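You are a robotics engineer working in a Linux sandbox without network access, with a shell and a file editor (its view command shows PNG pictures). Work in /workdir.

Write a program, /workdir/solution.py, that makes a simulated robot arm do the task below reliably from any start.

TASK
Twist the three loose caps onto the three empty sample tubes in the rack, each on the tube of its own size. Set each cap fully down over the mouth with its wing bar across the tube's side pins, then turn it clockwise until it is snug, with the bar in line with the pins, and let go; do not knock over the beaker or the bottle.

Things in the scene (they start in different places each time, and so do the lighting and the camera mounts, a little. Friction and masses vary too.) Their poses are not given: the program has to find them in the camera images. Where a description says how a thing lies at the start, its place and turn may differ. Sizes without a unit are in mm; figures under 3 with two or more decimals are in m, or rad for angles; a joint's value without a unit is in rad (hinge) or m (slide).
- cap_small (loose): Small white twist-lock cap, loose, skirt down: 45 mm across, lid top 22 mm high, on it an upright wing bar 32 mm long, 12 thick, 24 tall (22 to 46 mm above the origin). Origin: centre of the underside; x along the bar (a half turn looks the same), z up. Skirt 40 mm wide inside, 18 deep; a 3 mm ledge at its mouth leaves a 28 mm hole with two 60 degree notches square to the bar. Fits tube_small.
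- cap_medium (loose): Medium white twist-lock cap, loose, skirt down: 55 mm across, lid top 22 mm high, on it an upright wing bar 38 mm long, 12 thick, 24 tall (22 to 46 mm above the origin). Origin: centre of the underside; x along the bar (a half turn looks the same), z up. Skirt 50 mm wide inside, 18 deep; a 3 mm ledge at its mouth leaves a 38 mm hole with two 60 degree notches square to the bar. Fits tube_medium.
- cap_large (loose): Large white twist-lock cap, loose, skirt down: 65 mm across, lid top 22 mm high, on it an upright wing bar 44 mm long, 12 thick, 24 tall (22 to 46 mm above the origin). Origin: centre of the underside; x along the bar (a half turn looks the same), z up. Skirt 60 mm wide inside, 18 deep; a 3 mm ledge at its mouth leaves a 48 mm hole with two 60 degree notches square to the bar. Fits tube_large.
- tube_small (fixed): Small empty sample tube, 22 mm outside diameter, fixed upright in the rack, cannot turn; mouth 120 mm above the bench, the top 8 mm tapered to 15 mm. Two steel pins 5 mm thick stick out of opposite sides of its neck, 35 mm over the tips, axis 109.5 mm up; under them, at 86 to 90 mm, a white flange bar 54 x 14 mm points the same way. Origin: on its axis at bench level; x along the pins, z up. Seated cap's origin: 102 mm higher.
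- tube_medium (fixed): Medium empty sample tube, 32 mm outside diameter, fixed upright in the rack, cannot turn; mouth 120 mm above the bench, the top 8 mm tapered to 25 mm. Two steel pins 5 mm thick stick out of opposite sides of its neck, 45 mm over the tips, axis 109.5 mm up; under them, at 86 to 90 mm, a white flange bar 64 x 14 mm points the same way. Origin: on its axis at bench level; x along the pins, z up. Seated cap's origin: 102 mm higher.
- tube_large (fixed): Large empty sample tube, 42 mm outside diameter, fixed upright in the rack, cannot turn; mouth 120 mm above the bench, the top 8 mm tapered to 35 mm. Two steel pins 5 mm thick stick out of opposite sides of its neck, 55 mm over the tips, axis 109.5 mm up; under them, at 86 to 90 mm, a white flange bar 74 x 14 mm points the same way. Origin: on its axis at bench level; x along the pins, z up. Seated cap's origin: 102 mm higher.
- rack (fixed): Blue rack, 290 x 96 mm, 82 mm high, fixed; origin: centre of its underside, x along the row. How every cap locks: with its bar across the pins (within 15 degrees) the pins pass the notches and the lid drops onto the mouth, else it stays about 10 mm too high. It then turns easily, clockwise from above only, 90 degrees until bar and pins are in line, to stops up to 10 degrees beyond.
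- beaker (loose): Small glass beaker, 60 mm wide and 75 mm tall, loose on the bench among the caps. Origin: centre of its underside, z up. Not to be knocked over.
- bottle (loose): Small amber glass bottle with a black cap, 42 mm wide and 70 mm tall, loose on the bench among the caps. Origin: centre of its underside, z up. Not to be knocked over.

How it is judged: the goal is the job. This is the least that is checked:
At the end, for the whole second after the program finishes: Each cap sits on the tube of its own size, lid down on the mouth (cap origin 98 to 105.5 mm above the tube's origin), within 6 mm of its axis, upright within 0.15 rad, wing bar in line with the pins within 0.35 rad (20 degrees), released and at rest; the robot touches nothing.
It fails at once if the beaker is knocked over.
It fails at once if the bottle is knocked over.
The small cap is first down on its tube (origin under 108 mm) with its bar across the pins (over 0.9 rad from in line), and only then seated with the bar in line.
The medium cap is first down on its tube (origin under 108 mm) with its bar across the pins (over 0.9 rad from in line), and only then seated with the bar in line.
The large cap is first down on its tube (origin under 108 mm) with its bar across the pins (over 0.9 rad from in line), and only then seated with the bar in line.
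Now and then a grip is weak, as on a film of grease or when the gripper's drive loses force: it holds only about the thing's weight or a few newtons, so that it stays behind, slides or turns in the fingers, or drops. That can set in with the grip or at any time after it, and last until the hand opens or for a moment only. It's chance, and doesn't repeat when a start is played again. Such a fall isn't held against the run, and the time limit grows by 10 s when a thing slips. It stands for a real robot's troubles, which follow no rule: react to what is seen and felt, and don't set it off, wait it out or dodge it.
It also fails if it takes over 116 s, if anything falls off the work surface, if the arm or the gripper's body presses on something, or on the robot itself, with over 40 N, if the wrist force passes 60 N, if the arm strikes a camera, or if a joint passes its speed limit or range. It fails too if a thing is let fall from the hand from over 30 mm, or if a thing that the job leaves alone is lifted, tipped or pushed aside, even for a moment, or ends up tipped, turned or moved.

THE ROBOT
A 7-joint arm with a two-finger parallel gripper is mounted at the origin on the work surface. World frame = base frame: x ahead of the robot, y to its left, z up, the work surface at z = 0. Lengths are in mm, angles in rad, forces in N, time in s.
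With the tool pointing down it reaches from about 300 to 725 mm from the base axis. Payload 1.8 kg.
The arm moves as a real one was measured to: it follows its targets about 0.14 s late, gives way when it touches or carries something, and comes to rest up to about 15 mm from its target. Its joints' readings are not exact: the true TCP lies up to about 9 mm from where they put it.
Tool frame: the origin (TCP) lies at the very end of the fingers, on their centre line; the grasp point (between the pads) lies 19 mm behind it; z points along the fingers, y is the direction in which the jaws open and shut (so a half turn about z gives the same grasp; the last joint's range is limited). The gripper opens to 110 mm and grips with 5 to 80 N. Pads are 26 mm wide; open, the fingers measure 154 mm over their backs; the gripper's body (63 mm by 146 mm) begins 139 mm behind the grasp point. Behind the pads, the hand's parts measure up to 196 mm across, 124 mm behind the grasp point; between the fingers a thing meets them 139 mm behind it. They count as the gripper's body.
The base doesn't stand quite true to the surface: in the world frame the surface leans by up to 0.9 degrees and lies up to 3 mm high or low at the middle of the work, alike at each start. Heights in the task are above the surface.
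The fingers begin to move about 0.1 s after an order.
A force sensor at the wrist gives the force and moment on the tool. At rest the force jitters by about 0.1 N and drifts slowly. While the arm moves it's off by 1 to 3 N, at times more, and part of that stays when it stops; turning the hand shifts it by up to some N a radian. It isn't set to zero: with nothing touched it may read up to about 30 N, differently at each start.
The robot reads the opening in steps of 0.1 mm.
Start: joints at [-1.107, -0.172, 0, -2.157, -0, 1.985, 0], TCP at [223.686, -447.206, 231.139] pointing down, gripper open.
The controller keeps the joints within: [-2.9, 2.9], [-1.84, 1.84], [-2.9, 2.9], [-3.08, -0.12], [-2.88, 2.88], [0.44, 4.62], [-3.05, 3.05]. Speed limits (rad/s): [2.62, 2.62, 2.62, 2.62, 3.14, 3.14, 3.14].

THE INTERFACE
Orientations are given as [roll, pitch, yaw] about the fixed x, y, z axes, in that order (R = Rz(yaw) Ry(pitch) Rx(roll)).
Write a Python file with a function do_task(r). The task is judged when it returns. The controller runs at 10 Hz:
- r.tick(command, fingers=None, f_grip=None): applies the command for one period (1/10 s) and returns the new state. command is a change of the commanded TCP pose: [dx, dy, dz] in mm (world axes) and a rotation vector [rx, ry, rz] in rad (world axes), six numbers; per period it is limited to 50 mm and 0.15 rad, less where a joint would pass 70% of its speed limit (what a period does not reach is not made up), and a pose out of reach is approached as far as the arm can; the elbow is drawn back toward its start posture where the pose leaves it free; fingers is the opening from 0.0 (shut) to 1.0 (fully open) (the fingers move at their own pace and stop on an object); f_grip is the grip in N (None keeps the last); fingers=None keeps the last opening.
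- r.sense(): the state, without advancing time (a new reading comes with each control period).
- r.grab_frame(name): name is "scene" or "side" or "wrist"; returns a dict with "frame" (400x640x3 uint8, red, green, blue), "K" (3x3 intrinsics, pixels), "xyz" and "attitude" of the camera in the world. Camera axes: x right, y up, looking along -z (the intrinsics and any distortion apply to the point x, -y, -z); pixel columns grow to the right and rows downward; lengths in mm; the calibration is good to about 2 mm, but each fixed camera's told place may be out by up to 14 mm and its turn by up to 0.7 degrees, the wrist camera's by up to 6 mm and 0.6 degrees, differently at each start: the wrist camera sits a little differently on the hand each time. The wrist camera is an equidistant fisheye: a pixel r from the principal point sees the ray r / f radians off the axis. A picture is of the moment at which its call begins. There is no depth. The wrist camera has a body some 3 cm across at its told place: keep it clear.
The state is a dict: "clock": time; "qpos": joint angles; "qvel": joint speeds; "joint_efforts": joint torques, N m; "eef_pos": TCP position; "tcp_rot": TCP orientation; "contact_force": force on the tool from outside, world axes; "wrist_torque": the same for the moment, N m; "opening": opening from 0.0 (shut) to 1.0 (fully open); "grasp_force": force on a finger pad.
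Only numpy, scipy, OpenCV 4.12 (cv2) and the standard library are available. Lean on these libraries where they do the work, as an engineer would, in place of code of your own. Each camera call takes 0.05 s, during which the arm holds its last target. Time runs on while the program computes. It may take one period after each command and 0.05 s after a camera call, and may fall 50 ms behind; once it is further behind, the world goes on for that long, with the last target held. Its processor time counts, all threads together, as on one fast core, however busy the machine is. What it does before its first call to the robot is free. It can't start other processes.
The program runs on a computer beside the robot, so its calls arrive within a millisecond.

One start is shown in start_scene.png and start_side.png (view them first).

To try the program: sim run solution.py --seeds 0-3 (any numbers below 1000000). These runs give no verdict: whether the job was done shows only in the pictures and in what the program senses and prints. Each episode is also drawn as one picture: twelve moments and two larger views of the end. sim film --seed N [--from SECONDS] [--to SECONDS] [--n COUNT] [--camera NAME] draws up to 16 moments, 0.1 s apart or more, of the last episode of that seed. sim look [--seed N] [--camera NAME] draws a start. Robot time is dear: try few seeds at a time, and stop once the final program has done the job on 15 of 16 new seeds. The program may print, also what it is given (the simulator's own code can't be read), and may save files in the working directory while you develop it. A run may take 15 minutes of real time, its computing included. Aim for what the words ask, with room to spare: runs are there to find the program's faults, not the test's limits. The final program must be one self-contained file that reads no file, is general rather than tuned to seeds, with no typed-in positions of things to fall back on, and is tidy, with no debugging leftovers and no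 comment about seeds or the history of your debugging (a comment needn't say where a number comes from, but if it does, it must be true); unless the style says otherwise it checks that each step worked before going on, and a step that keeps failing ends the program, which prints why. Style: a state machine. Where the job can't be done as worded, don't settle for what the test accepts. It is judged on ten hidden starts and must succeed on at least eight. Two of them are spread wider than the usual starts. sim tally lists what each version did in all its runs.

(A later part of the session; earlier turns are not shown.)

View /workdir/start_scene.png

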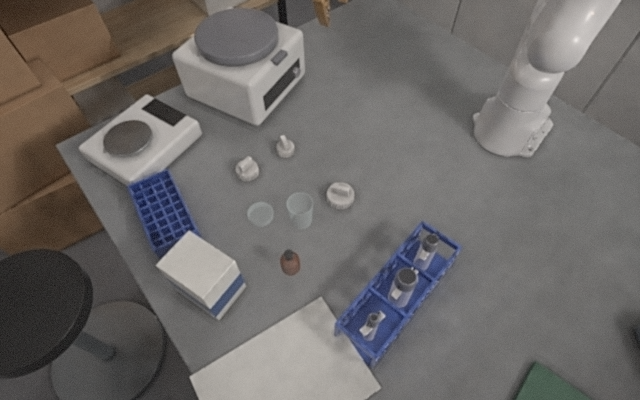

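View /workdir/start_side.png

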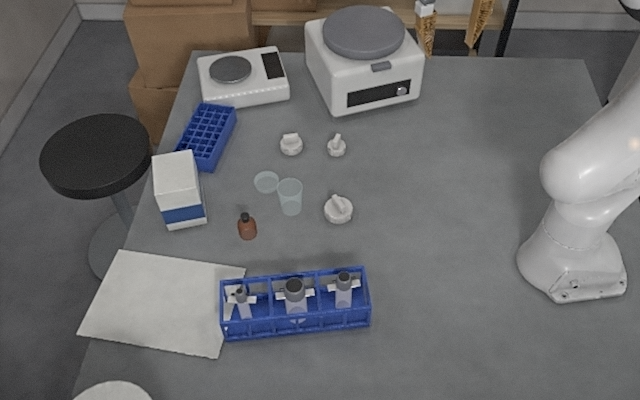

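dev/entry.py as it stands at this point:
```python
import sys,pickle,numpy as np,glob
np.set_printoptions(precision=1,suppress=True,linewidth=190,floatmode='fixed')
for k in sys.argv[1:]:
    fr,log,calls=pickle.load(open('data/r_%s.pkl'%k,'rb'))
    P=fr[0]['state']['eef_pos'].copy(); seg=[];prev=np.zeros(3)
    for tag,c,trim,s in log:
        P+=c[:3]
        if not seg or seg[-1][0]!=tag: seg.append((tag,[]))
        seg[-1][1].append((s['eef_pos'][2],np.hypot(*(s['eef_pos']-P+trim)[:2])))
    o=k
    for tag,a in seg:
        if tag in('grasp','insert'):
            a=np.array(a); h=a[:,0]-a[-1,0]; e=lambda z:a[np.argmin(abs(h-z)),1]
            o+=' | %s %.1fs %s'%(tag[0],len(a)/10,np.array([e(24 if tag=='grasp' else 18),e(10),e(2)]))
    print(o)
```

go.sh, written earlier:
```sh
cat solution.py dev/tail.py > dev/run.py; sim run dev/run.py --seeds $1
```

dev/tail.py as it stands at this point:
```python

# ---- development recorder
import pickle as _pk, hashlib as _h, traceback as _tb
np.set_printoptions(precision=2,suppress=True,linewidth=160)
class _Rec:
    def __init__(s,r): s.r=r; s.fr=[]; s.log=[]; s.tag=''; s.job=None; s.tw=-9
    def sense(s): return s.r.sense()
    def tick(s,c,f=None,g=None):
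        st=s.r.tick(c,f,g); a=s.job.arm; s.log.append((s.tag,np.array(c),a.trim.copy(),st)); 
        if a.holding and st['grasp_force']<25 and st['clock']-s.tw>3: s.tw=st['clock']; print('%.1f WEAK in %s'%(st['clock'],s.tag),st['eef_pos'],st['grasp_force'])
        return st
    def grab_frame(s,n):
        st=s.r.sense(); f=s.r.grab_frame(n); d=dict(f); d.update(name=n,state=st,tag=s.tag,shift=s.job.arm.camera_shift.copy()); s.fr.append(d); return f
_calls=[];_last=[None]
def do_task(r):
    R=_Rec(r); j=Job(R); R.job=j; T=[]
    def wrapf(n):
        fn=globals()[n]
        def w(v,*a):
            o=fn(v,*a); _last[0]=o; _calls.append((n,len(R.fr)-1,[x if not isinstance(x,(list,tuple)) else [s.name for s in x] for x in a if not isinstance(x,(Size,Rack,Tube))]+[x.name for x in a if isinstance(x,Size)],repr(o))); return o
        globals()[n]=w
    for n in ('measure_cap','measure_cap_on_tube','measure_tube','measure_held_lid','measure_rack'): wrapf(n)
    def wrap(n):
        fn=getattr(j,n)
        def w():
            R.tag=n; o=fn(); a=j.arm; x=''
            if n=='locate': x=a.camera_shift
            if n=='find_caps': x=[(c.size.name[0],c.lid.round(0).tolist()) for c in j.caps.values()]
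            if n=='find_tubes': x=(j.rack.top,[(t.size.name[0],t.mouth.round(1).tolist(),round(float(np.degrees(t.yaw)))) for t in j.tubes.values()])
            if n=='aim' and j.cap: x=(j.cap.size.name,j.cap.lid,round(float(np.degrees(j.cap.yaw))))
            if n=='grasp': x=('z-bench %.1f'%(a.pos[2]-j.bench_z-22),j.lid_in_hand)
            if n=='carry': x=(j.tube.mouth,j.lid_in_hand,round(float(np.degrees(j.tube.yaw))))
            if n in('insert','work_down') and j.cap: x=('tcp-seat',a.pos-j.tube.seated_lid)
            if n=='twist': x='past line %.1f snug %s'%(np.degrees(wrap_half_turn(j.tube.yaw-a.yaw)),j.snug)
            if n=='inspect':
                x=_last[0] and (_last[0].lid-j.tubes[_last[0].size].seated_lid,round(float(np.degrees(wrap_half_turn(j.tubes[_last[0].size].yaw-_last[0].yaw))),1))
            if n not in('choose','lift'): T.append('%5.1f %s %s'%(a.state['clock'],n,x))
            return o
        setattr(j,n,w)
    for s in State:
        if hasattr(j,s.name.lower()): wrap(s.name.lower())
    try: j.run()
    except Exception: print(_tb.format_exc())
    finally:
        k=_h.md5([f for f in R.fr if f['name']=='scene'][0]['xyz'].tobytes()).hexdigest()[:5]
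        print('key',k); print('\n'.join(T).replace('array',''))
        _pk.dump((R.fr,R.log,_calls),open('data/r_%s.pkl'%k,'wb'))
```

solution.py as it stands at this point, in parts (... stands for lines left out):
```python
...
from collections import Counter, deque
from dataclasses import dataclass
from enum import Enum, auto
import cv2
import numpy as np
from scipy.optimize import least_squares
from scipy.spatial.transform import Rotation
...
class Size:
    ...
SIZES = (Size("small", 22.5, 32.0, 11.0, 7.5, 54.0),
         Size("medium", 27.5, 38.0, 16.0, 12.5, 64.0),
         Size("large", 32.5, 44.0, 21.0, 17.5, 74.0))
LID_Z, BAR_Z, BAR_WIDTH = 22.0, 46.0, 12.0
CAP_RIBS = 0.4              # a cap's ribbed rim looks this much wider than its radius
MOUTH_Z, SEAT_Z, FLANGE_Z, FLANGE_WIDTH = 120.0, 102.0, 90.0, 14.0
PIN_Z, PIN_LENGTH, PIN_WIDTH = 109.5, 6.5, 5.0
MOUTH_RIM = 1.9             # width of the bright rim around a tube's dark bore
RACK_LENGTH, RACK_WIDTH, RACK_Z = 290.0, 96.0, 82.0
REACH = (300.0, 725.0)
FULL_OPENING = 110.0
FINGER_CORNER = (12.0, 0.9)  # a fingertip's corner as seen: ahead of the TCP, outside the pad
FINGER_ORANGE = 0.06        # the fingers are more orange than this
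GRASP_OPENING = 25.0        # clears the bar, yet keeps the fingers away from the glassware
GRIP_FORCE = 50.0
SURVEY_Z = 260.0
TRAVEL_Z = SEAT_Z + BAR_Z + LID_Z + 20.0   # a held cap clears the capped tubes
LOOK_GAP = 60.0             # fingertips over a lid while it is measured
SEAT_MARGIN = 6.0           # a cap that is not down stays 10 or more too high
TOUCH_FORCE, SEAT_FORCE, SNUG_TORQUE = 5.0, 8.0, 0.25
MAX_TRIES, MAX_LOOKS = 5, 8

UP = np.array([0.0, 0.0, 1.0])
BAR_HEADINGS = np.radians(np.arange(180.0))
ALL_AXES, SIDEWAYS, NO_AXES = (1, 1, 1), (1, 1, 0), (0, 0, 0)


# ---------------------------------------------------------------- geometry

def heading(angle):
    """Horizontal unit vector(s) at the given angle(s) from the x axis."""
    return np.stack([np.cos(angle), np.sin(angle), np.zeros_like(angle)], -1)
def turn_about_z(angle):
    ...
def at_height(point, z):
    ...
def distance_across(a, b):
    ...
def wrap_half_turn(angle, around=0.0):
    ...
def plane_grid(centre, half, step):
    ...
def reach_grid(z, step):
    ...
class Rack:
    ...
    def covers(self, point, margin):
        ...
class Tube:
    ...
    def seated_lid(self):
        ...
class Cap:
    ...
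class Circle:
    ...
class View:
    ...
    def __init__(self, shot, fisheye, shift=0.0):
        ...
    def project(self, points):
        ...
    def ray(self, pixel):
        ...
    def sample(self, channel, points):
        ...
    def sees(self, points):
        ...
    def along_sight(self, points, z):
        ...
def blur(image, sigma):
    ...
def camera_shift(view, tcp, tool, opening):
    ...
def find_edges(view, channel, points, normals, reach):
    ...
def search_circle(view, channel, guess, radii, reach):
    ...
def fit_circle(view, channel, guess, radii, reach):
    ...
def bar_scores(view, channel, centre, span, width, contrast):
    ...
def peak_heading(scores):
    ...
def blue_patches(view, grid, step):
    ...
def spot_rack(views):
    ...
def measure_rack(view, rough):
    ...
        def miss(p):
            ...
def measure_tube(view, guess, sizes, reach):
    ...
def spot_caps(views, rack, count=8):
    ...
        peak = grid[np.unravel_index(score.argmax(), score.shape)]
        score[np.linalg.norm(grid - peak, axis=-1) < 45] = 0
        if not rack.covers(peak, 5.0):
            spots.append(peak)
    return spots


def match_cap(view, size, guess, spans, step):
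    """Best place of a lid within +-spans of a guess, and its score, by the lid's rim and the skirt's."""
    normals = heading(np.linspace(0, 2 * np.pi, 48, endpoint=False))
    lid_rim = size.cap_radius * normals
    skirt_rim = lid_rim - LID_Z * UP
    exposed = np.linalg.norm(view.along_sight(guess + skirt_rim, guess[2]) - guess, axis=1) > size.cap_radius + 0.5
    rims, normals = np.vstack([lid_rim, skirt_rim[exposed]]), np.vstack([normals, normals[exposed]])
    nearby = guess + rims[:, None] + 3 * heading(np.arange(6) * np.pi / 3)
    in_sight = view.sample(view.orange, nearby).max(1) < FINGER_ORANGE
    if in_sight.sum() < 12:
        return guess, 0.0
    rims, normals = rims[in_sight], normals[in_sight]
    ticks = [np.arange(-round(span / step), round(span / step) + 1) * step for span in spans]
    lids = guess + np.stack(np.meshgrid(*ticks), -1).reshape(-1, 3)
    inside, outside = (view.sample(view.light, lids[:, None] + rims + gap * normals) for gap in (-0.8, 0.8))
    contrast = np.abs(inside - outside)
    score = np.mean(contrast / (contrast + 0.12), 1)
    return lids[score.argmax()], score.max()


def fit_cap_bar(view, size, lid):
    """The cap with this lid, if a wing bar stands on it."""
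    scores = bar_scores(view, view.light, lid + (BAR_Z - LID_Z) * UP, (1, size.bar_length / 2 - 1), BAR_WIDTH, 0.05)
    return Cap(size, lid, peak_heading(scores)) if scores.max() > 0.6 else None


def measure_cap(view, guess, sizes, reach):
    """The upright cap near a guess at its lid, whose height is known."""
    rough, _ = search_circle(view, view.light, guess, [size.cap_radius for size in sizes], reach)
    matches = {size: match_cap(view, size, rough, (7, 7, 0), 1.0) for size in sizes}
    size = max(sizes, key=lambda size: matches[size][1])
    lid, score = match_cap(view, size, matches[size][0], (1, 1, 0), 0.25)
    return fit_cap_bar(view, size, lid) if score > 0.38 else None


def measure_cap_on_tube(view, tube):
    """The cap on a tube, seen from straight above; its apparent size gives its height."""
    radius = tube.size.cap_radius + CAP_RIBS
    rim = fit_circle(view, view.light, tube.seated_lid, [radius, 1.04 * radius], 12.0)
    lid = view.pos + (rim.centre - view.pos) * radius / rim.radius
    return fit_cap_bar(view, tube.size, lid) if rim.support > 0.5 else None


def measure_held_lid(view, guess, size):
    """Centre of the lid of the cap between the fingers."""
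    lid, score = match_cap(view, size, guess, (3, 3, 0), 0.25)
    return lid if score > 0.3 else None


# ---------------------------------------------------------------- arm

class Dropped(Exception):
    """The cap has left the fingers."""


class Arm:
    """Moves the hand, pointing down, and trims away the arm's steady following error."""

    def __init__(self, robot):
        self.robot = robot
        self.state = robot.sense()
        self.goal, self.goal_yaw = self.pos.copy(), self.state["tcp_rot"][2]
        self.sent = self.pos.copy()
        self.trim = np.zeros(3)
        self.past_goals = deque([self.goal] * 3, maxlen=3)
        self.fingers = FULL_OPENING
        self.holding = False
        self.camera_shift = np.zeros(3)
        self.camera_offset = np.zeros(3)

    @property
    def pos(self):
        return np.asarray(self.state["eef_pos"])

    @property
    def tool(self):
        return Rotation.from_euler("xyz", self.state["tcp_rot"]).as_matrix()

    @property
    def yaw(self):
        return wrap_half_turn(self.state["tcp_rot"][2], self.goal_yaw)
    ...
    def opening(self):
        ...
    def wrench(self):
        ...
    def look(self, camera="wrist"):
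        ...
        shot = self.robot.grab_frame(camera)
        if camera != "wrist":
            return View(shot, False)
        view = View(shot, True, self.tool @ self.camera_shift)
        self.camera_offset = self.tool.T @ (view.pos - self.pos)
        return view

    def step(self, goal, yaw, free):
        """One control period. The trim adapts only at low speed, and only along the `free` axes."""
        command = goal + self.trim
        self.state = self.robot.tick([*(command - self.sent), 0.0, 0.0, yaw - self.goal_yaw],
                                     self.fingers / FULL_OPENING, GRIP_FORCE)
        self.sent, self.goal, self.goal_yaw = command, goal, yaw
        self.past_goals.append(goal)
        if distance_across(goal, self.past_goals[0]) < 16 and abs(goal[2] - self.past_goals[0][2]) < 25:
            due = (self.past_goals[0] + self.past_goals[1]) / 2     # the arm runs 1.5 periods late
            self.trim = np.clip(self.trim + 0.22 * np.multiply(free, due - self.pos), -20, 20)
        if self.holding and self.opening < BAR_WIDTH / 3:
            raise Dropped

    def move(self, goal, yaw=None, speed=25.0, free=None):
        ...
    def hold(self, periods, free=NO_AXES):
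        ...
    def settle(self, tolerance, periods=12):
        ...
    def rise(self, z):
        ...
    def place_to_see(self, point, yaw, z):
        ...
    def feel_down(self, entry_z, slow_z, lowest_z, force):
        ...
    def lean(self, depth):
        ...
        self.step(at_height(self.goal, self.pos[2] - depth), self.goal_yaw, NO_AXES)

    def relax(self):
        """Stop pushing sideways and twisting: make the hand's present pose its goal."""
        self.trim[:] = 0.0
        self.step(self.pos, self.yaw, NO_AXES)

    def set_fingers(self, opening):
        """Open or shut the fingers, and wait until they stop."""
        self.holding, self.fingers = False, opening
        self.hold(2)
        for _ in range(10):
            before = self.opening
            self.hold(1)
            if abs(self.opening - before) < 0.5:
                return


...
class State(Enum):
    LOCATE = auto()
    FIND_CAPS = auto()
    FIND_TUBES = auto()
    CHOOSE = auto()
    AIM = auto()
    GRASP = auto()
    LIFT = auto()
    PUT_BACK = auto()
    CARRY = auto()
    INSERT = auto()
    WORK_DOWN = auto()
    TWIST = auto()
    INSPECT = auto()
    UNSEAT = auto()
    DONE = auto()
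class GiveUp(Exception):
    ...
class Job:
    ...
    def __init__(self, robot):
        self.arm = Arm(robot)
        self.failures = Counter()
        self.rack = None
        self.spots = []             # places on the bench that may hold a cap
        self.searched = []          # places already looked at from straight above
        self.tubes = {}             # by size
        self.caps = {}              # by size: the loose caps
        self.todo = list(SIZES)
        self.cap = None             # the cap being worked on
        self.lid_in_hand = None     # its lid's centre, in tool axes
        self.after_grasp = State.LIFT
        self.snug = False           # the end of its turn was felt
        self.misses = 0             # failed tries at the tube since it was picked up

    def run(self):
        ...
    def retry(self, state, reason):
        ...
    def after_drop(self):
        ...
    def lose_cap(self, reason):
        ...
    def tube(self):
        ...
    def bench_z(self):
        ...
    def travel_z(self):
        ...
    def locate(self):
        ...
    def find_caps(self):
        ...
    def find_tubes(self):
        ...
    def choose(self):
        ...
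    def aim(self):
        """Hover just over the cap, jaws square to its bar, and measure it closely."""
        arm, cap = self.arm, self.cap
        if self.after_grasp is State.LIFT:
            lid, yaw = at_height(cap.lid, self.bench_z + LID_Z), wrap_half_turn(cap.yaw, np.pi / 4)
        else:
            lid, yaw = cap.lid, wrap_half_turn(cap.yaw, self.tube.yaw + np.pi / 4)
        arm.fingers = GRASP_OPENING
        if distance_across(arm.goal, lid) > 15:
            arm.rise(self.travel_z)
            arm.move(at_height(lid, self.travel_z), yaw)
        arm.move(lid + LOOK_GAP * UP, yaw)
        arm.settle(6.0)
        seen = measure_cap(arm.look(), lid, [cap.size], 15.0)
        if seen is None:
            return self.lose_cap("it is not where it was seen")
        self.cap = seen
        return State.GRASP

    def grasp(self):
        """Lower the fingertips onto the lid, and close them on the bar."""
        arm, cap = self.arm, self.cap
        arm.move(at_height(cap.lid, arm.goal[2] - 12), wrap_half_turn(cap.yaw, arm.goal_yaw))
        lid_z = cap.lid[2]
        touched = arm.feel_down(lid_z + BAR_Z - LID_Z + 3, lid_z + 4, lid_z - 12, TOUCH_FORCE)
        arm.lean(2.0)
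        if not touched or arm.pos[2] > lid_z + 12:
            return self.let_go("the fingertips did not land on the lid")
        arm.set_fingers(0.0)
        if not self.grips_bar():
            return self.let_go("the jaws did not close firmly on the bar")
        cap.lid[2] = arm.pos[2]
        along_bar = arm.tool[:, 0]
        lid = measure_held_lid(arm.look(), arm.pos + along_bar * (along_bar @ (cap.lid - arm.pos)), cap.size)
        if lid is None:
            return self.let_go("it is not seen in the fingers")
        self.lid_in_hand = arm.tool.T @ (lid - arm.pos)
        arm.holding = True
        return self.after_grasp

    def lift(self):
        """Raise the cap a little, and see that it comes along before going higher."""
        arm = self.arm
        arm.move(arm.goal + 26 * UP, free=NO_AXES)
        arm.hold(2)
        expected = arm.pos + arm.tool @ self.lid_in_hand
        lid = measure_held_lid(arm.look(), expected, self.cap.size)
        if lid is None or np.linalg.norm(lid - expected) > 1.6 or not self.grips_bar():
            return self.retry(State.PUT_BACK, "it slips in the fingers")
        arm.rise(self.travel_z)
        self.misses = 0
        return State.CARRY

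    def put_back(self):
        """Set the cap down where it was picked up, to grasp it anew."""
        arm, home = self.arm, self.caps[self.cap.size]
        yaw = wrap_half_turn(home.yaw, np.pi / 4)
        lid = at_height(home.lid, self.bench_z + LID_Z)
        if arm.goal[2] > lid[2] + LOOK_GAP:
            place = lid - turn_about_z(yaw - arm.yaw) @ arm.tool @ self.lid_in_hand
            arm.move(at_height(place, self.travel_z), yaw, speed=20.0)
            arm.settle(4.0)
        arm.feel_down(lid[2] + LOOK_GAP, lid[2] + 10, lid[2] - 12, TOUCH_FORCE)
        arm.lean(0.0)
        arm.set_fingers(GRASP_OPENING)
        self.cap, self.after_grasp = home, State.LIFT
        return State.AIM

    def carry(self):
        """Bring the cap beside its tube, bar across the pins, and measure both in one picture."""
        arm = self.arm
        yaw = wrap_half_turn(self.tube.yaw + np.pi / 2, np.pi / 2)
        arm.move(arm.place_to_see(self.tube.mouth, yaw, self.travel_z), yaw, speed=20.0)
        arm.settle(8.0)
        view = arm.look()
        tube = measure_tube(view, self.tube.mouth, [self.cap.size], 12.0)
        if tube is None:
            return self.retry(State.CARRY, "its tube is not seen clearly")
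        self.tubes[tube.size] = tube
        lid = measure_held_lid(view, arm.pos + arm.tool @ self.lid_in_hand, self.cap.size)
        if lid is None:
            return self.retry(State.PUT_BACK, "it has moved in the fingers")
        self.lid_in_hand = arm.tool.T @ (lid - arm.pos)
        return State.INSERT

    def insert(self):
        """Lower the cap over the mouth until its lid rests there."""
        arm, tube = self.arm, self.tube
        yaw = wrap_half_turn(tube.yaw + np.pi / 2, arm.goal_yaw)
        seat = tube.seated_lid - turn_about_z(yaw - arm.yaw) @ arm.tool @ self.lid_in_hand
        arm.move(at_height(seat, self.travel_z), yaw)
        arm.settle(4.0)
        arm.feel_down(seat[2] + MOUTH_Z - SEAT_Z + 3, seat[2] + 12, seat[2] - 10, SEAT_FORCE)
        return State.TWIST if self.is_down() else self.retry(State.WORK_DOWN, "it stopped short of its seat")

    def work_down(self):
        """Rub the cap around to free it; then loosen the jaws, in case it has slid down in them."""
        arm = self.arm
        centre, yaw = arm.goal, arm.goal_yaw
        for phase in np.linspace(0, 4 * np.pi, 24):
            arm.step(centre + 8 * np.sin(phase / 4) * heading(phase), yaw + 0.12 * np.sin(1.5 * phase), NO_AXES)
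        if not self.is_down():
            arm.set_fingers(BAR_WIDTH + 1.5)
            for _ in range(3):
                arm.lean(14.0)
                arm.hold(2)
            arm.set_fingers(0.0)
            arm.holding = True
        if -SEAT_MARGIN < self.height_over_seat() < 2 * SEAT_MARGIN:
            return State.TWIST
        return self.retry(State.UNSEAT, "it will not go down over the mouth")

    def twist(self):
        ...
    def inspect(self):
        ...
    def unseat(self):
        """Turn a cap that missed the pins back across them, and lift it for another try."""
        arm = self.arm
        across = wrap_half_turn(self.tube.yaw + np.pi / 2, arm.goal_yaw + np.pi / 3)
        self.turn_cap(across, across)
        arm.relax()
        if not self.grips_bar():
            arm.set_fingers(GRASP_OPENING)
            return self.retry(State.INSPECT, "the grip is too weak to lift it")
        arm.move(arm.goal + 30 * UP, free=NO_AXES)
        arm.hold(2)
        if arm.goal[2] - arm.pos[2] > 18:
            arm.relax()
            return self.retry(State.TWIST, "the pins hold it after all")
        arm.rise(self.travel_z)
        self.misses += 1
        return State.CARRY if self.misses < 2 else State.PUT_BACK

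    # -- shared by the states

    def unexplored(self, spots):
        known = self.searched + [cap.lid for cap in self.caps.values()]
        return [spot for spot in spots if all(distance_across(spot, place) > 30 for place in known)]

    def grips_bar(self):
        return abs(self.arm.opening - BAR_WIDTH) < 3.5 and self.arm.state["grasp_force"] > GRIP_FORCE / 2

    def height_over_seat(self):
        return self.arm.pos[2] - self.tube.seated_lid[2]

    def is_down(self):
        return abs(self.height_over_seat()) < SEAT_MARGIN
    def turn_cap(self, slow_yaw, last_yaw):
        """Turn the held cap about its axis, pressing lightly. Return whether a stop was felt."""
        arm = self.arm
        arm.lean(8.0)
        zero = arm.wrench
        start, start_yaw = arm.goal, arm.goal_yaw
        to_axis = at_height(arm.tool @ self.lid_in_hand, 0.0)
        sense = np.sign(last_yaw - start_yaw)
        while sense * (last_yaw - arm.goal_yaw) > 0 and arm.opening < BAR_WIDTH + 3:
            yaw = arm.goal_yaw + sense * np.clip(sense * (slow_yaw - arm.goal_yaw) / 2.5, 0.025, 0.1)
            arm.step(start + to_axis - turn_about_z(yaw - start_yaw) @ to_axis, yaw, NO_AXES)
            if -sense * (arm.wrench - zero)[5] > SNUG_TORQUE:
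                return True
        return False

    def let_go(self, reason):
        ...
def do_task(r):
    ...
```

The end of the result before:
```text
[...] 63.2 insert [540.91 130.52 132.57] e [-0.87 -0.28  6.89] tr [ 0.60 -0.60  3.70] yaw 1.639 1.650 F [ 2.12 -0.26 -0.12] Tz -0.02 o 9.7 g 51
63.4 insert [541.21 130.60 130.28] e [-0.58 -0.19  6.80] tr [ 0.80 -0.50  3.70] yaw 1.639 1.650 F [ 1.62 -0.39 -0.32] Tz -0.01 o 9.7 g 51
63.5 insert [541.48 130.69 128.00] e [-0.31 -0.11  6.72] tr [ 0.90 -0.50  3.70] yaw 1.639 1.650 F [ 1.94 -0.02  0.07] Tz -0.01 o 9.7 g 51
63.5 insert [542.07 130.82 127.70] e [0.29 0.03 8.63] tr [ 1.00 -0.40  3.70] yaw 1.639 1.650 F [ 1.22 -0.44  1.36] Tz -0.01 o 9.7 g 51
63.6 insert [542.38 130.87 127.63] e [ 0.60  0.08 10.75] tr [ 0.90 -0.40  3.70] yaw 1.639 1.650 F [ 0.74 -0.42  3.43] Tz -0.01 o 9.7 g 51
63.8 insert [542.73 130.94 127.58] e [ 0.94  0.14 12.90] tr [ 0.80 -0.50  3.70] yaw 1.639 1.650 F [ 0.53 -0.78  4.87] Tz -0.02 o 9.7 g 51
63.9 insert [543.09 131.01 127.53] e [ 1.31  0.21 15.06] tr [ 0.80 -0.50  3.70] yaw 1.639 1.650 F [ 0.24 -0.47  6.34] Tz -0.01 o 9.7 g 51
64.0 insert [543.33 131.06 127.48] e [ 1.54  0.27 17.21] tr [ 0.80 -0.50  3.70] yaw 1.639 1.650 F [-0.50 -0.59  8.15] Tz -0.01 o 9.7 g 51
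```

```bash
cd /workdir; python3 - <<'E'
s=open('solution.py').read()
def rep(a,b,n=1):
    global s
    assert s.count(a)>=1,a
    s=s.replace(a,b)
def between(a,b,new):
    global s
    i=s.index(a); j=s.index(b,i); s=s[:i]+new+s[j:]
rep("ALL_AXES, SIDEWAYS, NO_AXES = (1, 1, 1), (1, 1, 0), (0, 0, 0)\n","")
between("def match_cap(","def fit_cap_bar",'''def match_cap(view, size, guess, offsets):
    """Best of the lid centres guess + offsets, and its score, by the rims of the lid and the skirt."""
    normals = heading(np.linspace(0, 2 * np.pi, 64, endpoint=False))
    lid_rim = size.cap_radius * normals
    skirt_rim = lid_rim - LID_Z * UP
    skirt_reach = np.linalg.norm(view.along_sight(guess + skirt_rim, guess[2]) - guess, axis=1)
    exposed = skirt_reach > size.cap_radius + 0.5
    rims, normals = np.vstack([lid_rim, skirt_rim[exposed]]), np.vstack([normals, normals[exposed]])
    nearby = guess + rims[:, None] + 3 * heading(np.arange(6) * np.pi / 3)
    in_sight = view.sample(view.orange, nearby).max(1) < FINGER_ORANGE
    if in_sight.sum() < 16:
        return guess, 0.0
    rims, normals = rims[in_sight], normals[in_sight]
    lids = guess + offsets.reshape(-1, 1, 3)
    inside, outside = (view.sample(view.light, lids + rims + gap * normals) for gap in (-0.8, 0.8))
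    contrast = np.abs(inside - outside)
    scores = np.mean(contrast / (contrast + 0.12), 1)
    return lids[scores.argmax(), 0], scores.max()


''')
rep("match_cap(view, size, rough, (7, 7, 0), 1.0)","match_cap(view, size, rough, plane_grid(0.0, 7.0, 1.0))")
rep("match_cap(view, size, matches[size][0], (1, 1, 0), 0.25)","match_cap(view, size, matches[size][0], plane_grid(0.0, 1.0, 0.25))")
between("def measure_held_lid","# ---------------------------------------------------------------- arm",'''def measure_held_cap(view, size, tcp, ahead, guess, reach):
    """How far the held cap's axis lies from the TCP along the bar, which points `ahead`."""
    offsets = np.outer(np.arange(-reach, reach + 0.1, 0.25), ahead)
    lid, score = match_cap(view, size, tcp + guess * ahead, offsets)
    return (lid - tcp) @ ahead if score > 0.3 else None


def held_cap_patch(view, size, lid, tool, margin=0.0):
    """Picture of the front of the held cap, from the end of its bar to its rim, in the hand's frame."""
    x, y = np.meshgrid(np.arange(size.bar_length / 2 - 5 - margin, size.cap_radius + 2 + margin, 0.5),
                       np.arange(-10, 10.1, 0.5))
    return view.sample(view.light, lid + np.dstack([x, y, np.zeros_like(x)]) @ tool.T)


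''')
between("class Arm:","    @property\n    def pos",'''class Arm:
    """Moves the hand, pointing down.

    The arm is soft and its joints stick, so it ends some mm from where it is sent, on a side
    that depends on how it came. On each way down a sideways trim is learnt that cancels this.
    """

    def __init__(self, robot):
        self.robot = robot
        self.state = robot.sense()
        self.goal, self.goal_yaw = self.pos, self.state["tcp_rot"][2]
        self.sent_pos, self.sent_tool = self.pos, self.tool
        self.trim = np.zeros(3)
        self.past_goals = deque([self.goal] * 3, maxlen=3)
        self.fingers = FULL_OPENING
        self.holding = False
        self.camera_shift = np.zeros(3)
        self.camera_offset = np.zeros(3)

''')
rep('np.asarray(self.state["eef_pos"])','np.array(self.state["eef_pos"])')
between("    def step(self, goal","    def set_fingers",'''    def step(self, goal, yaw, learn=False):
        """One control period; with `learn`, the trim follows the sideways error."""
        pos, tool = goal + self.trim, turn_about_z(yaw) * [1, -1, -1]
        turn = Rotation.from_matrix(tool @ self.sent_tool.T).as_rotvec()
        self.state = self.robot.tick([*(pos - self.sent_pos), *turn], self.fingers / FULL_OPENING, GRIP_FORCE)
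        self.sent_pos, self.sent_tool, self.goal, self.goal_yaw = pos, tool, goal, yaw
        self.past_goals.append(goal)
        if learn:
            due = (self.past_goals[0] + self.past_goals[1]) / 2     # the arm runs 1.5 periods late
            self.trim = np.clip(self.trim + 0.15 * at_height(due - self.pos, 0.0), -20, 20)
        if self.holding and self.opening < BAR_WIDTH / 3:
            raise Dropped

    def move(self, goal, yaw=None, speed=25.0, learn=False, abort=lambda: False):
        """Straight, smooth move; `speed` is the mean travel per period."""
        start, start_yaw = self.goal, self.goal_yaw
        yaw = start_yaw if yaw is None else yaw
        if distance_across(goal, start) > 30:
            self.trim = np.zeros(3)
        distance = np.linalg.norm(goal - start)
        periods = max(distance / speed, 0.9 * np.sqrt(distance), abs(yaw - start_yaw) / 0.085, 1)
        for time in np.linspace(0, 1, int(np.ceil(periods)) + 1)[1:]:
            if abort():
                return
            share = time * time * (3 - 2 * time)
            self.step(start + share * (goal - start), start_yaw + share * (yaw - start_yaw), learn)

    def hold(self, periods):
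        for _ in range(periods):
            self.step(self.goal, self.goal_yaw)

    def settle(self):
        """Wait until the hand is still; if the controller cut the last move short, make up for it."""
        for _ in range(15):
            before = self.pos
            self.hold(1)
            if np.linalg.norm(self.pos - before) > 1.5:
                continue
            turn = Rotation.from_matrix(self.sent_tool @ self.tool.T).magnitude()
            if np.linalg.norm(self.pos - self.goal) < 18 and turn < 0.07:
                return
            self.sent_pos, self.sent_tool = self.pos, self.tool
            self.hold(2)

    def rise(self, z, abort=lambda: False):
        if self.goal[2] < z - 1:
            self.move(at_height(self.goal, z), abort=abort)

    def place_to_see(self, point, yaw, z):
        """TCP position at height z that puts the wrist camera straight above a point."""
        return at_height(point - turn_about_z(yaw) @ (self.camera_offset * [1, -1, -1]), z)

    def feel_down(self, entry_z, lowest_z, force):
        """Go steadily down until something pushes back with `force`, and return whether it did.

        Just above entry_z, where it has to be on line, the hand holds back while it is not.
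        """
        zero = self.wrench
        while self.pos[2] > lowest_z and self.goal[2] > lowest_z - 35:
            felt = (self.wrench - zero)[:3]
            if felt[2] > force:
                return True
            to_entry = self.pos[2] - entry_z
            stride = 1.0 if 0 < to_entry < 10 and distance_across(self.pos, self.goal) > 2.5 else 3.0
            self.step(self.goal - stride * UP, self.goal_yaw, to_entry > 0 or np.linalg.norm(felt) < 2.5)
        return False

    def lean(self, depth):
        """Rest on what is below: send the hand `depth` under where it is."""
        self.step(at_height(self.goal, self.pos[2] - depth), self.goal_yaw)

    def relax(self):
        """Stop pushing and twisting: make the hand's present pose its goal."""
        self.trim = np.zeros(3)
        self.step(self.pos, self.yaw)

''')
import re
s=re.sub(r"arm\.settle\([\d.]+\)","arm.settle()",s)
rep('''        self.lid_in_hand = None     # its lid's centre, in tool axes
''','''        self.offset = 0.0           # from the TCP to its axis, along the bar
        self.seen_offset = 0.0      # the same by the wrist camera alone, when it was grasped
        self.patch = None           # how it looked in the fingers then
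''')
rep('''        arm.move(lid + LOOK_GAP * UP, yaw)
''','''        arm.move(lid + LOOK_GAP * UP, yaw, learn=True)
''')
between("    def grasp(self)","    def work_down",'''    def grasp(self):
        """Lower the fingertips onto the lid, and close them on the bar."""
        arm, cap = self.arm, self.cap
        arm.move(at_height(cap.lid, arm.goal[2] - 8), wrap_half_turn(cap.yaw, arm.goal_yaw))
        touched = arm.feel_down(cap.lid[2] + BAR_Z - LID_Z + 2, cap.lid[2] - 12, TOUCH_FORCE)
        arm.lean(2.0)
        if not touched or arm.pos[2] > cap.lid[2] + 12:
            return self.let_go("the fingertips did not land on the lid")
        arm.set_fingers(0.0)
        if not self.grips_bar():
            return self.let_go("the jaws did not close firmly on the bar")
        view, ahead = arm.look(), arm.tool[:, 0]
        expected = (cap.lid - arm.pos) @ ahead
        seen = measure_held_cap(view, cap.size, arm.pos, ahead, expected, 3.5)
        if seen is None:
            return self.let_go("it is not seen in the fingers")
        self.offset, self.seen_offset = (expected + seen) / 2, seen
        self.patch = held_cap_patch(view, cap.size, arm.pos + self.offset * ahead, arm.tool)
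        arm.holding = True
        return self.after_grasp

    def lift(self):
        """Raise the cap a little, and see that it comes along before going higher."""
        arm, margin = self.arm, 6.0
        arm.move(arm.goal + 26 * UP, abort=self.grip_is_weak)
        arm.hold(2)
        view = arm.look()
        patch = held_cap_patch(view, self.cap.size, arm.pos + self.offset * arm.tool[:, 0], arm.tool, margin)
        likeness = cv2.matchTemplate(patch, self.patch, cv2.TM_CCOEFF_NORMED)[0]
        shift = np.linspace(-margin, margin, len(likeness))[likeness.argmax()]
        if abs(shift) > 0.75 or likeness.max() < 0.7:
            return self.retry(State.PUT_BACK, "it slips in the fingers")
        arm.rise(self.travel_z, abort=self.grip_is_weak)
        if self.grip_is_weak():
            return self.retry(State.PUT_BACK, "the grip has gone weak")
        self.misses = 0
        return State.CARRY

    def put_back(self):
        """Set the cap down where it was picked up, to grasp it anew."""
        arm, home = self.arm, self.caps[self.cap.size]
        lid = at_height(home.lid, self.bench_z + LID_Z)
        if distance_across(arm.goal, lid) > 20:
            yaw = wrap_half_turn(home.yaw, np.pi / 4)
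            arm.move(at_height(lid - self.offset * heading(yaw), self.travel_z), yaw, speed=20.0)
            arm.settle()
        arm.move(at_height(arm.goal, min(arm.pos[2], lid[2] + 35)), learn=True)
        arm.hold(1)
        arm.feel_down(lid[2] + LOOK_GAP, lid[2] - 12, TOUCH_FORCE)
        arm.lean(0.0)
        arm.set_fingers(GRASP_OPENING)
        self.cap, self.after_grasp = home, State.LIFT
        return State.AIM

    def carry(self):
        """Bring the cap beside its tube, bar across the pins, and measure both in one picture."""
        arm = self.arm
        yaw = wrap_half_turn(self.tube.yaw + np.pi / 2, np.pi / 2)
        arm.move(arm.place_to_see(self.tube.mouth, yaw, self.travel_z), yaw, speed=20.0)
        arm.settle()
        view = arm.look()
        tube = measure_tube(view, self.tube.mouth, [self.cap.size], 12.0)
        if tube is None:
            return self.retry(State.CARRY, "its tube is not seen clearly")
        self.tubes[tube.size] = tube
        seen = measure_held_cap(view, tube.size, arm.pos, arm.tool[:, 0], self.seen_offset, 7.0)
        if seen is None or abs(seen - self.seen_offset) > 6:
            return self.retry(State.PUT_BACK, "it has turned in the fingers")
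        if abs(seen - self.seen_offset) > 2:
            self.offset += (seen - self.seen_offset) / 2    # a slide along the bar and one down it look alike
        self.seen_offset = seen
        return State.INSERT

    def insert(self):
        """Lower the cap over the mouth until its lid rests there."""
        arm, tube = self.arm, self.tube
        yaw = wrap_half_turn(tube.yaw + np.pi / 2, arm.goal_yaw)
        seat = tube.seated_lid - self.offset * heading(yaw)
        arm.move(at_height(seat, self.travel_z), yaw)
        arm.hold(1)
        arm.feel_down(seat[2] + MOUTH_Z - SEAT_Z + 3, seat[2] - 10, SEAT_FORCE)
        return State.TWIST if self.is_down() else self.retry(State.WORK_DOWN, "it stopped short of its seat")

''')
rep("yaw + 0.12 * np.sin(1.5 * phase), NO_AXES)","yaw + 0.12 * np.sin(1.5 * phase))")
rep("arm.move(arm.goal + 30 * UP, free=NO_AXES)","arm.move(arm.goal + 34 * UP)")
rep("if arm.goal[2] - arm.pos[2] > 18:","if arm.goal[2] - arm.pos[2] > 22:")
rep("to_axis = at_height(arm.tool @ self.lid_in_hand, 0.0)\n","axis = start + self.offset * heading(start_yaw)\n")
rep("arm.step(start + to_axis - turn_about_z(yaw - start_yaw) @ to_axis, yaw, NO_AXES)","arm.step(axis - self.offset * heading(yaw), yaw)")
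rep('''    def grips_bar(self):
        return abs(self.arm.opening - BAR_WIDTH) < 3.5 and self.arm.state["grasp_force"] > GRIP_FORCE / 2
''','''    def grip_is_weak(self):
        return self.arm.state["grasp_force"] < GRIP_FORCE / 2 or abs(self.arm.opening - BAR_WIDTH) > 3.5
''')
rep("not self.grips_bar()","self.grip_is_weak()")
open('solution.py','w').write(s)
t=open('dev/tail.py').read()
t=t.replace("j.lid_in_hand","'off %.1f seen %.1f'%(j.offset,j.seen_offset)").replace("'measure_held_lid',","'measure_held_cap',")
open('dev/tail.py','w').write(t)
E
grep -n "NO_AXES\|SIDEWAYS\|lid_in_hand" solution.py; bash dev/go.sh 6-9 | tee dev/out.txt; python3 dev/entry.py $(grep key dev/out.txt | awk '{print $2}')
```

```text
seed 6: ran (82.3 s, 0.05 s of it while the program computed)
  peaks (forces smoothed over 0.04 s; joint_speed as a share of its limit): {'wrist_N': 10.84, 'joint_speed': 0.37}
  printed:
    13.3 WEAK in lift [436.09  38.73  23.71] 24.01326239505579
    13.5 s: large cap: the grip has gone weak; next: PUT_BACK
    38.5 WEAK in lift [536.58 -99.49  38.08] 5.146061109553557
    38.5 s: small cap: the grip has gone weak; next: PUT_BACK
    44.6 s: small cap: the jaws did not close firmly on the bar; next: AIM
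    All three caps are locked on their tubes.
    key 2f47b
      0.1 locate [ 0.71 -1.72  3.41]
      2.2 find_caps [('l', [434.0, 38.0, 22.0]), ('s', [533.0, -101.0, 22.0]), ('m', [512.0, -216.0, 22.0])]
      7.7 find_tubes (([559.63, 144.1 ,  84.26]), [('s', [560.7, 139.5, 122.3], -12), ('m', [647.7, 144.5, 122.3], 15), ('l', [469.6, 151.3, 122.3], 11)])
     10.4 aim ('large', ([434.25,  38.25,  24.26]), 21)
     13.2 grasp ('z-bench -0.6', 'off -1.7 seen -1.6')
     14.8 put_back 
     15.8 aim ('large', ([434.5 ,  38.  ,  24.26]), 19)
     18.7 grasp ('z-bench -1.4', 'off -1.3 seen -1.0')
     22.5 carry (([469.75, 151.26, 122.26]), 'off -0.2 seen 1.2', 11)
     26.6 insert ('tcp-seat', ([ 2.04,  0.96, -0.07]))
     30.4 twist past line 15.5 snug True
     32.2 inspect (([1.89, 1.91, 0.67]), 7.5)
     35.0 aim ('small', ([ 533.25, -100.75,   24.26]), 21)
     37.8 grasp ('z-bench -1.0', 'off -1.2 seen -1.0')
     40.1 put_back 
     41.2 aim ('small', ([530.75, -99.5 ,  24.26]), 20)
     44.6 grasp ('z-bench -0.8', 'off -1.2 seen -1.0')
     45.7 aim ('small', ([ 531.75, -100.  ,   24.26]), 22)
     48.5 grasp ('z-bench -0.9', 'off -0.6 seen -0.2')
     51.9 carry (([560.47, 139.36, 122.26]), 'off -0.6 seen 0.3', -12)
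     55.6 insert ('tcp-seat', ([1.88, 0.72, 0.66]))
     59.4 twist past line 15.3 snug True
     61.3 inspect (([1.71, 1.57, 2.58]), 0.9)
     64.3 aim ('medium', ([ 512.  , -216.75,   24.26]), -42)
     67.1 grasp ('z-bench -1.4', 'off -0.6 seen -0.1')
     72.3 carry (([647.96, 144.24, 122.26]), 'off 1.6 seen 4.4', 14)
     75.5 insert ('tcp-seat', ([-1.64, -1.38,  1.69]))
     79.0 twist past line 11.0 snug True
     81.0 inspect (([-0.76,  2.06,  1.4 ]), 3.6)
seed 7: ran (72.6 s, 0.05 s of it while the program computed)
  peaks (forces smoothed over 0.04 s; joint_speed as a share of its limit): {'wrist_N': 11.56, 'joint_speed': 0.56}
  printed:
    32.4 WEAK in lift [ 530.73 -238.87   23.67] 4.041724120543222
    32.5 s: medium cap: the grip has gone weak; next: PUT_BACK
    All three caps are locked on their tubes.
    key bb1f1
      0.1 locate [0.57 1.35 0.58]
      2.1 find_caps [('l', [424.0, -52.0, 22.0]), ('s', [463.0, -341.0, 22.0]), ('m', [527.0, -239.0, 22.0])]
      7.8 find_tubes (([563.75, 180.  ,  85.44]), [('m', [566.1, 179.3, 123.4], -19), ('s', [653.3, 166.6, 123.4], 10), ('l', [466.2, 197.7, 123.4], -5)])
     10.4 aim ('large', ([427.  , -50.75,  25.44]), -45)
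     13.2 grasp ('z-bench -1.9', 'off 1.2 seen 0.8')
     16.8 carry (([466.35, 197.67, 123.44]), 'off 1.2 seen 1.0', -5)
     20.3 insert ('tcp-seat', ([ 1.29, -0.56,  0.03]))
     23.7 twist past line 10.7 snug True
     25.6 inspect (([ 1.7 ,  1.72, -0.21]), 8.7)
     29.4 aim ('medium', ([ 528.5 , -239.  ,   25.44]), -76)
     32.2 grasp ('z-bench -1.7', 'off 0.1 seen -0.1')
     33.9 put_back 
     35.0 aim ('medium', ([ 531.5 , -239.5 ,   25.44]), -76)
     38.1 grasp ('z-bench -1.8', 'off 1.8 seen 1.8')
     42.0 carry (([565.71, 179.13, 123.44]), 'off 1.8 seen 2.6', -19)
     45.8 insert ('tcp-seat', ([ 1.11, -2.02,  0.32]))
     49.4 twist past line 12.8 snug True
     51.3 inspect (([1.42, 2.14, 1.71]), 4.1)
     54.8 aim ('small', ([ 464.  , -340.75,   25.44]), -4)
     57.6 grasp ('z-bench -3.1', 'off -1.6 seen -1.6')
     62.5 carry (([653.64, 166.58, 123.44]), 'off -1.6 seen -1.3', 9)
     66.2 insert ('tcp-seat', ([-2.28,  0.81,  0.47]))
     69.3 twist past line 7.3 snug True
     71.2 inspect (([-1.83,  1.99,  1.3 ]), 1.7)
seed 8: ran (65.95 s, 0.05 s of it while the program computed)
  peaks (forces smoothed over 0.04 s; joint_speed as a share of its limit): {'wrist_N': 11.05, 'joint_speed': 0.5}
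  printed:
    All three caps are locked on their tubes.
    key 10e72
      0.1 locate [1.72 1.51 0.91]
      2.0 find_caps [('l', [509.0, -269.0, 22.0]), ('m', [498.0, -76.0, 22.0]), ('s', [504.0, 10.0, 22.0])]
      8.0 find_tubes (([551.9 , 186.63,  83.87]), [('s', [545.4, 185.4, 121.9], 2), ('m', [640.5, 196.2, 121.9], -4), ('l', [460.5, 171.9, 121.9], 5)])
     11.8 aim ('small', ([503.5 ,  13.75,  23.87]), -20)
     14.6 grasp ('z-bench 0.4', 'off -1.0 seen -0.5')
     18.9 carry (([545.2 , 185.58, 121.87]), 'off -1.0 seen 1.0', 1)
     22.2 insert ('tcp-seat', ([0.28, 1.01, 1.99]))
     25.4 twist past line 7.8 snug True
     27.3 inspect (([1.18, 0.73, 2.3 ]), -0.8)
     30.6 aim ('medium', ([499.  , -72.75,  23.87]), 84)
     33.3 grasp ('z-bench 0.1', 'off -0.1 seen -0.2')
     37.0 carry (([640.64, 195.92, 121.87]), 'off -0.1 seen 1.3', -4)
     40.6 insert ('tcp-seat', ([ 1.11, -0.4 ,  3.  ]))
     44.0 twist past line 9.2 snug True
     45.9 inspect (([0.75, 0.82, 4.05]), 3.4)
     49.1 aim ('large', ([ 510.  , -266.75,   23.87]), 26)
     51.9 grasp ('z-bench -0.3', 'off -1.3 seen -0.9')
     55.9 carry (([460.44, 171.68, 121.87]), 'off -1.3 seen -1.1', 4)
     59.4 insert ('tcp-seat', ([0.96, 3.2 , 1.51]))
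     62.7 twist past line 9.5 snug True
     64.6 inspect (([1.16, 0.36, 1.43]), 9.0)
seed 9: ran (70.45 s)
  peaks (forces smoothed over 0.04 s; joint_speed as a share of its limit): {'wrist_N': 10.58, 'joint_speed': 0.35}
  printed:
    32.0 WEAK in lift [ 545.38 -235.08   23.95] 1.8344483161672542
    32.2 s: small cap: the grip has gone weak; next: PUT_BACK
    58.1 WEAK in carry [ 402.79 -270.6   186.19] 4.133240059018135
    All three caps are locked on their tubes.
    key 41462
      0.1 locate [-0.77 -2.71  1.94]
      2.1 find_caps [('l', [674.0, -146.0, 22.0]), ('m', [396.0, -280.0, 22.0]), ('s', [545.0, -236.0, 22.0])]
      7.9 find_tubes (([575.57, 141.21,  84.18]), [('m', [568.5, 139.0, 122.2], -15), ('l', [661.2, 157.4, 122.2], 23), ('s', [481.7, 132.8, 122.2], 30)])
     10.7 aim ('large', ([ 671.25, -143.  ,   24.18]), 66)
     13.3 grasp ('z-bench 1.5', 'off -1.0 seen -1.1')
     17.3 carry (([661.31, 157.51, 122.18]), 'off -1.0 seen -0.6', 22)
     20.9 insert ('tcp-seat', ([-2.37,  0.63,  2.78]))
     24.1 twist past line 7.7 snug True
     26.1 inspect (([-0.95,  1.44, -1.22]), 2.6)
     29.1 aim ('small', ([ 543.25, -234.75,   24.18]), 33)
     31.9 grasp ('z-bench -0.2', 'off -1.4 seen -1.2')
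     33.5 put_back 
     34.6 aim ('small', ([ 544.25, -235.5 ,   24.18]), 34)
     37.4 grasp ('z-bench -0.8', 'off -0.3 seen -0.0')
     41.3 carry (([481.64, 132.85, 122.18]), 'off -0.3 seen 0.7', 29)
     45.0 insert ('tcp-seat', ([1.6 , 1.78, 0.17]))
     48.0 twist past line 5.5 snug True
     50.0 inspect (([2.49, 1.79, 1.1 ]), -3.2)
     53.1 aim ('medium', ([ 394.5 , -279.25,   24.18]), 47)
     56.0 grasp ('z-bench -2.4', 'off -0.7 seen -1.1')
     60.1 carry (([568.53, 138.97, 122.18]), 'off -0.7 seen 0.1', -15)
     63.9 insert ('tcp-seat', ([2.04, 0.67, 4.32]))
     67.2 twist past line 9.2 snug True
     69.1 inspect (([1.92, 1.  , 0.63]), 3.1)
seed 6 drawn, picture: /workdir/pics/film_33_6.png
seed 7 drawn, picture: /workdir/pics/film_33_7.png
seed 8 drawn, picture: /workdir/pics/film_33_8.png
seed 9 drawn, picture: /workdir/pics/film_33_9.png
4 run
2f47b | g 2.7s [1.0 0.9 0.8] | g 2.8s [0.3 0.3 0.3] | i 4.0s [0.7 0.3 0.0] | g 2.7s [0.2 0.2 0.2] | g 3.3s [0.5 0.2 0.2] | g 2.7s [0.3 0.2 0.2] | i 3.7s [1.3 0.7 0.4] | g 2.7s [0.3 0.4 0.4] | i 3.2s [1.5 2.0 2.0]
bb1f1 | g 2.8s [0.5 0.2 0.2] | i 3.5s [1.1 0.5 0.3] | g 2.7s [1.4 1.2 1.1] | g 3.1s [0.8 0.4 1.1] | i 3.7s [1.5 0.9 0.7] | g 2.8s [1.2 1.0 0.9] | i 3.6s [1.6 2.8 2.4]
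10e72 | g 2.7s [0.6 0.7 0.5] | i 3.3s [1.4 0.6 0.3] | g 2.7s [0.3 0.2 0.2] | i 3.6s [3.1 1.7 1.0] | g 2.7s [0.9 0.8 0.7] | i 3.5s [1.8 1.7 1.6]
41462 | g 2.6s [1.4 0.8 0.7] | i 3.5s [1.0 2.3 2.9] | g 2.7s [0.8 0.7 0.7] | g 2.7s [0.6 0.2 0.2] | i 3.7s [1.4 1.3 1.2] | g 2.8s [0.2 0.2 0.2] | i 3.7s [2.2 1.1 0.6]
```

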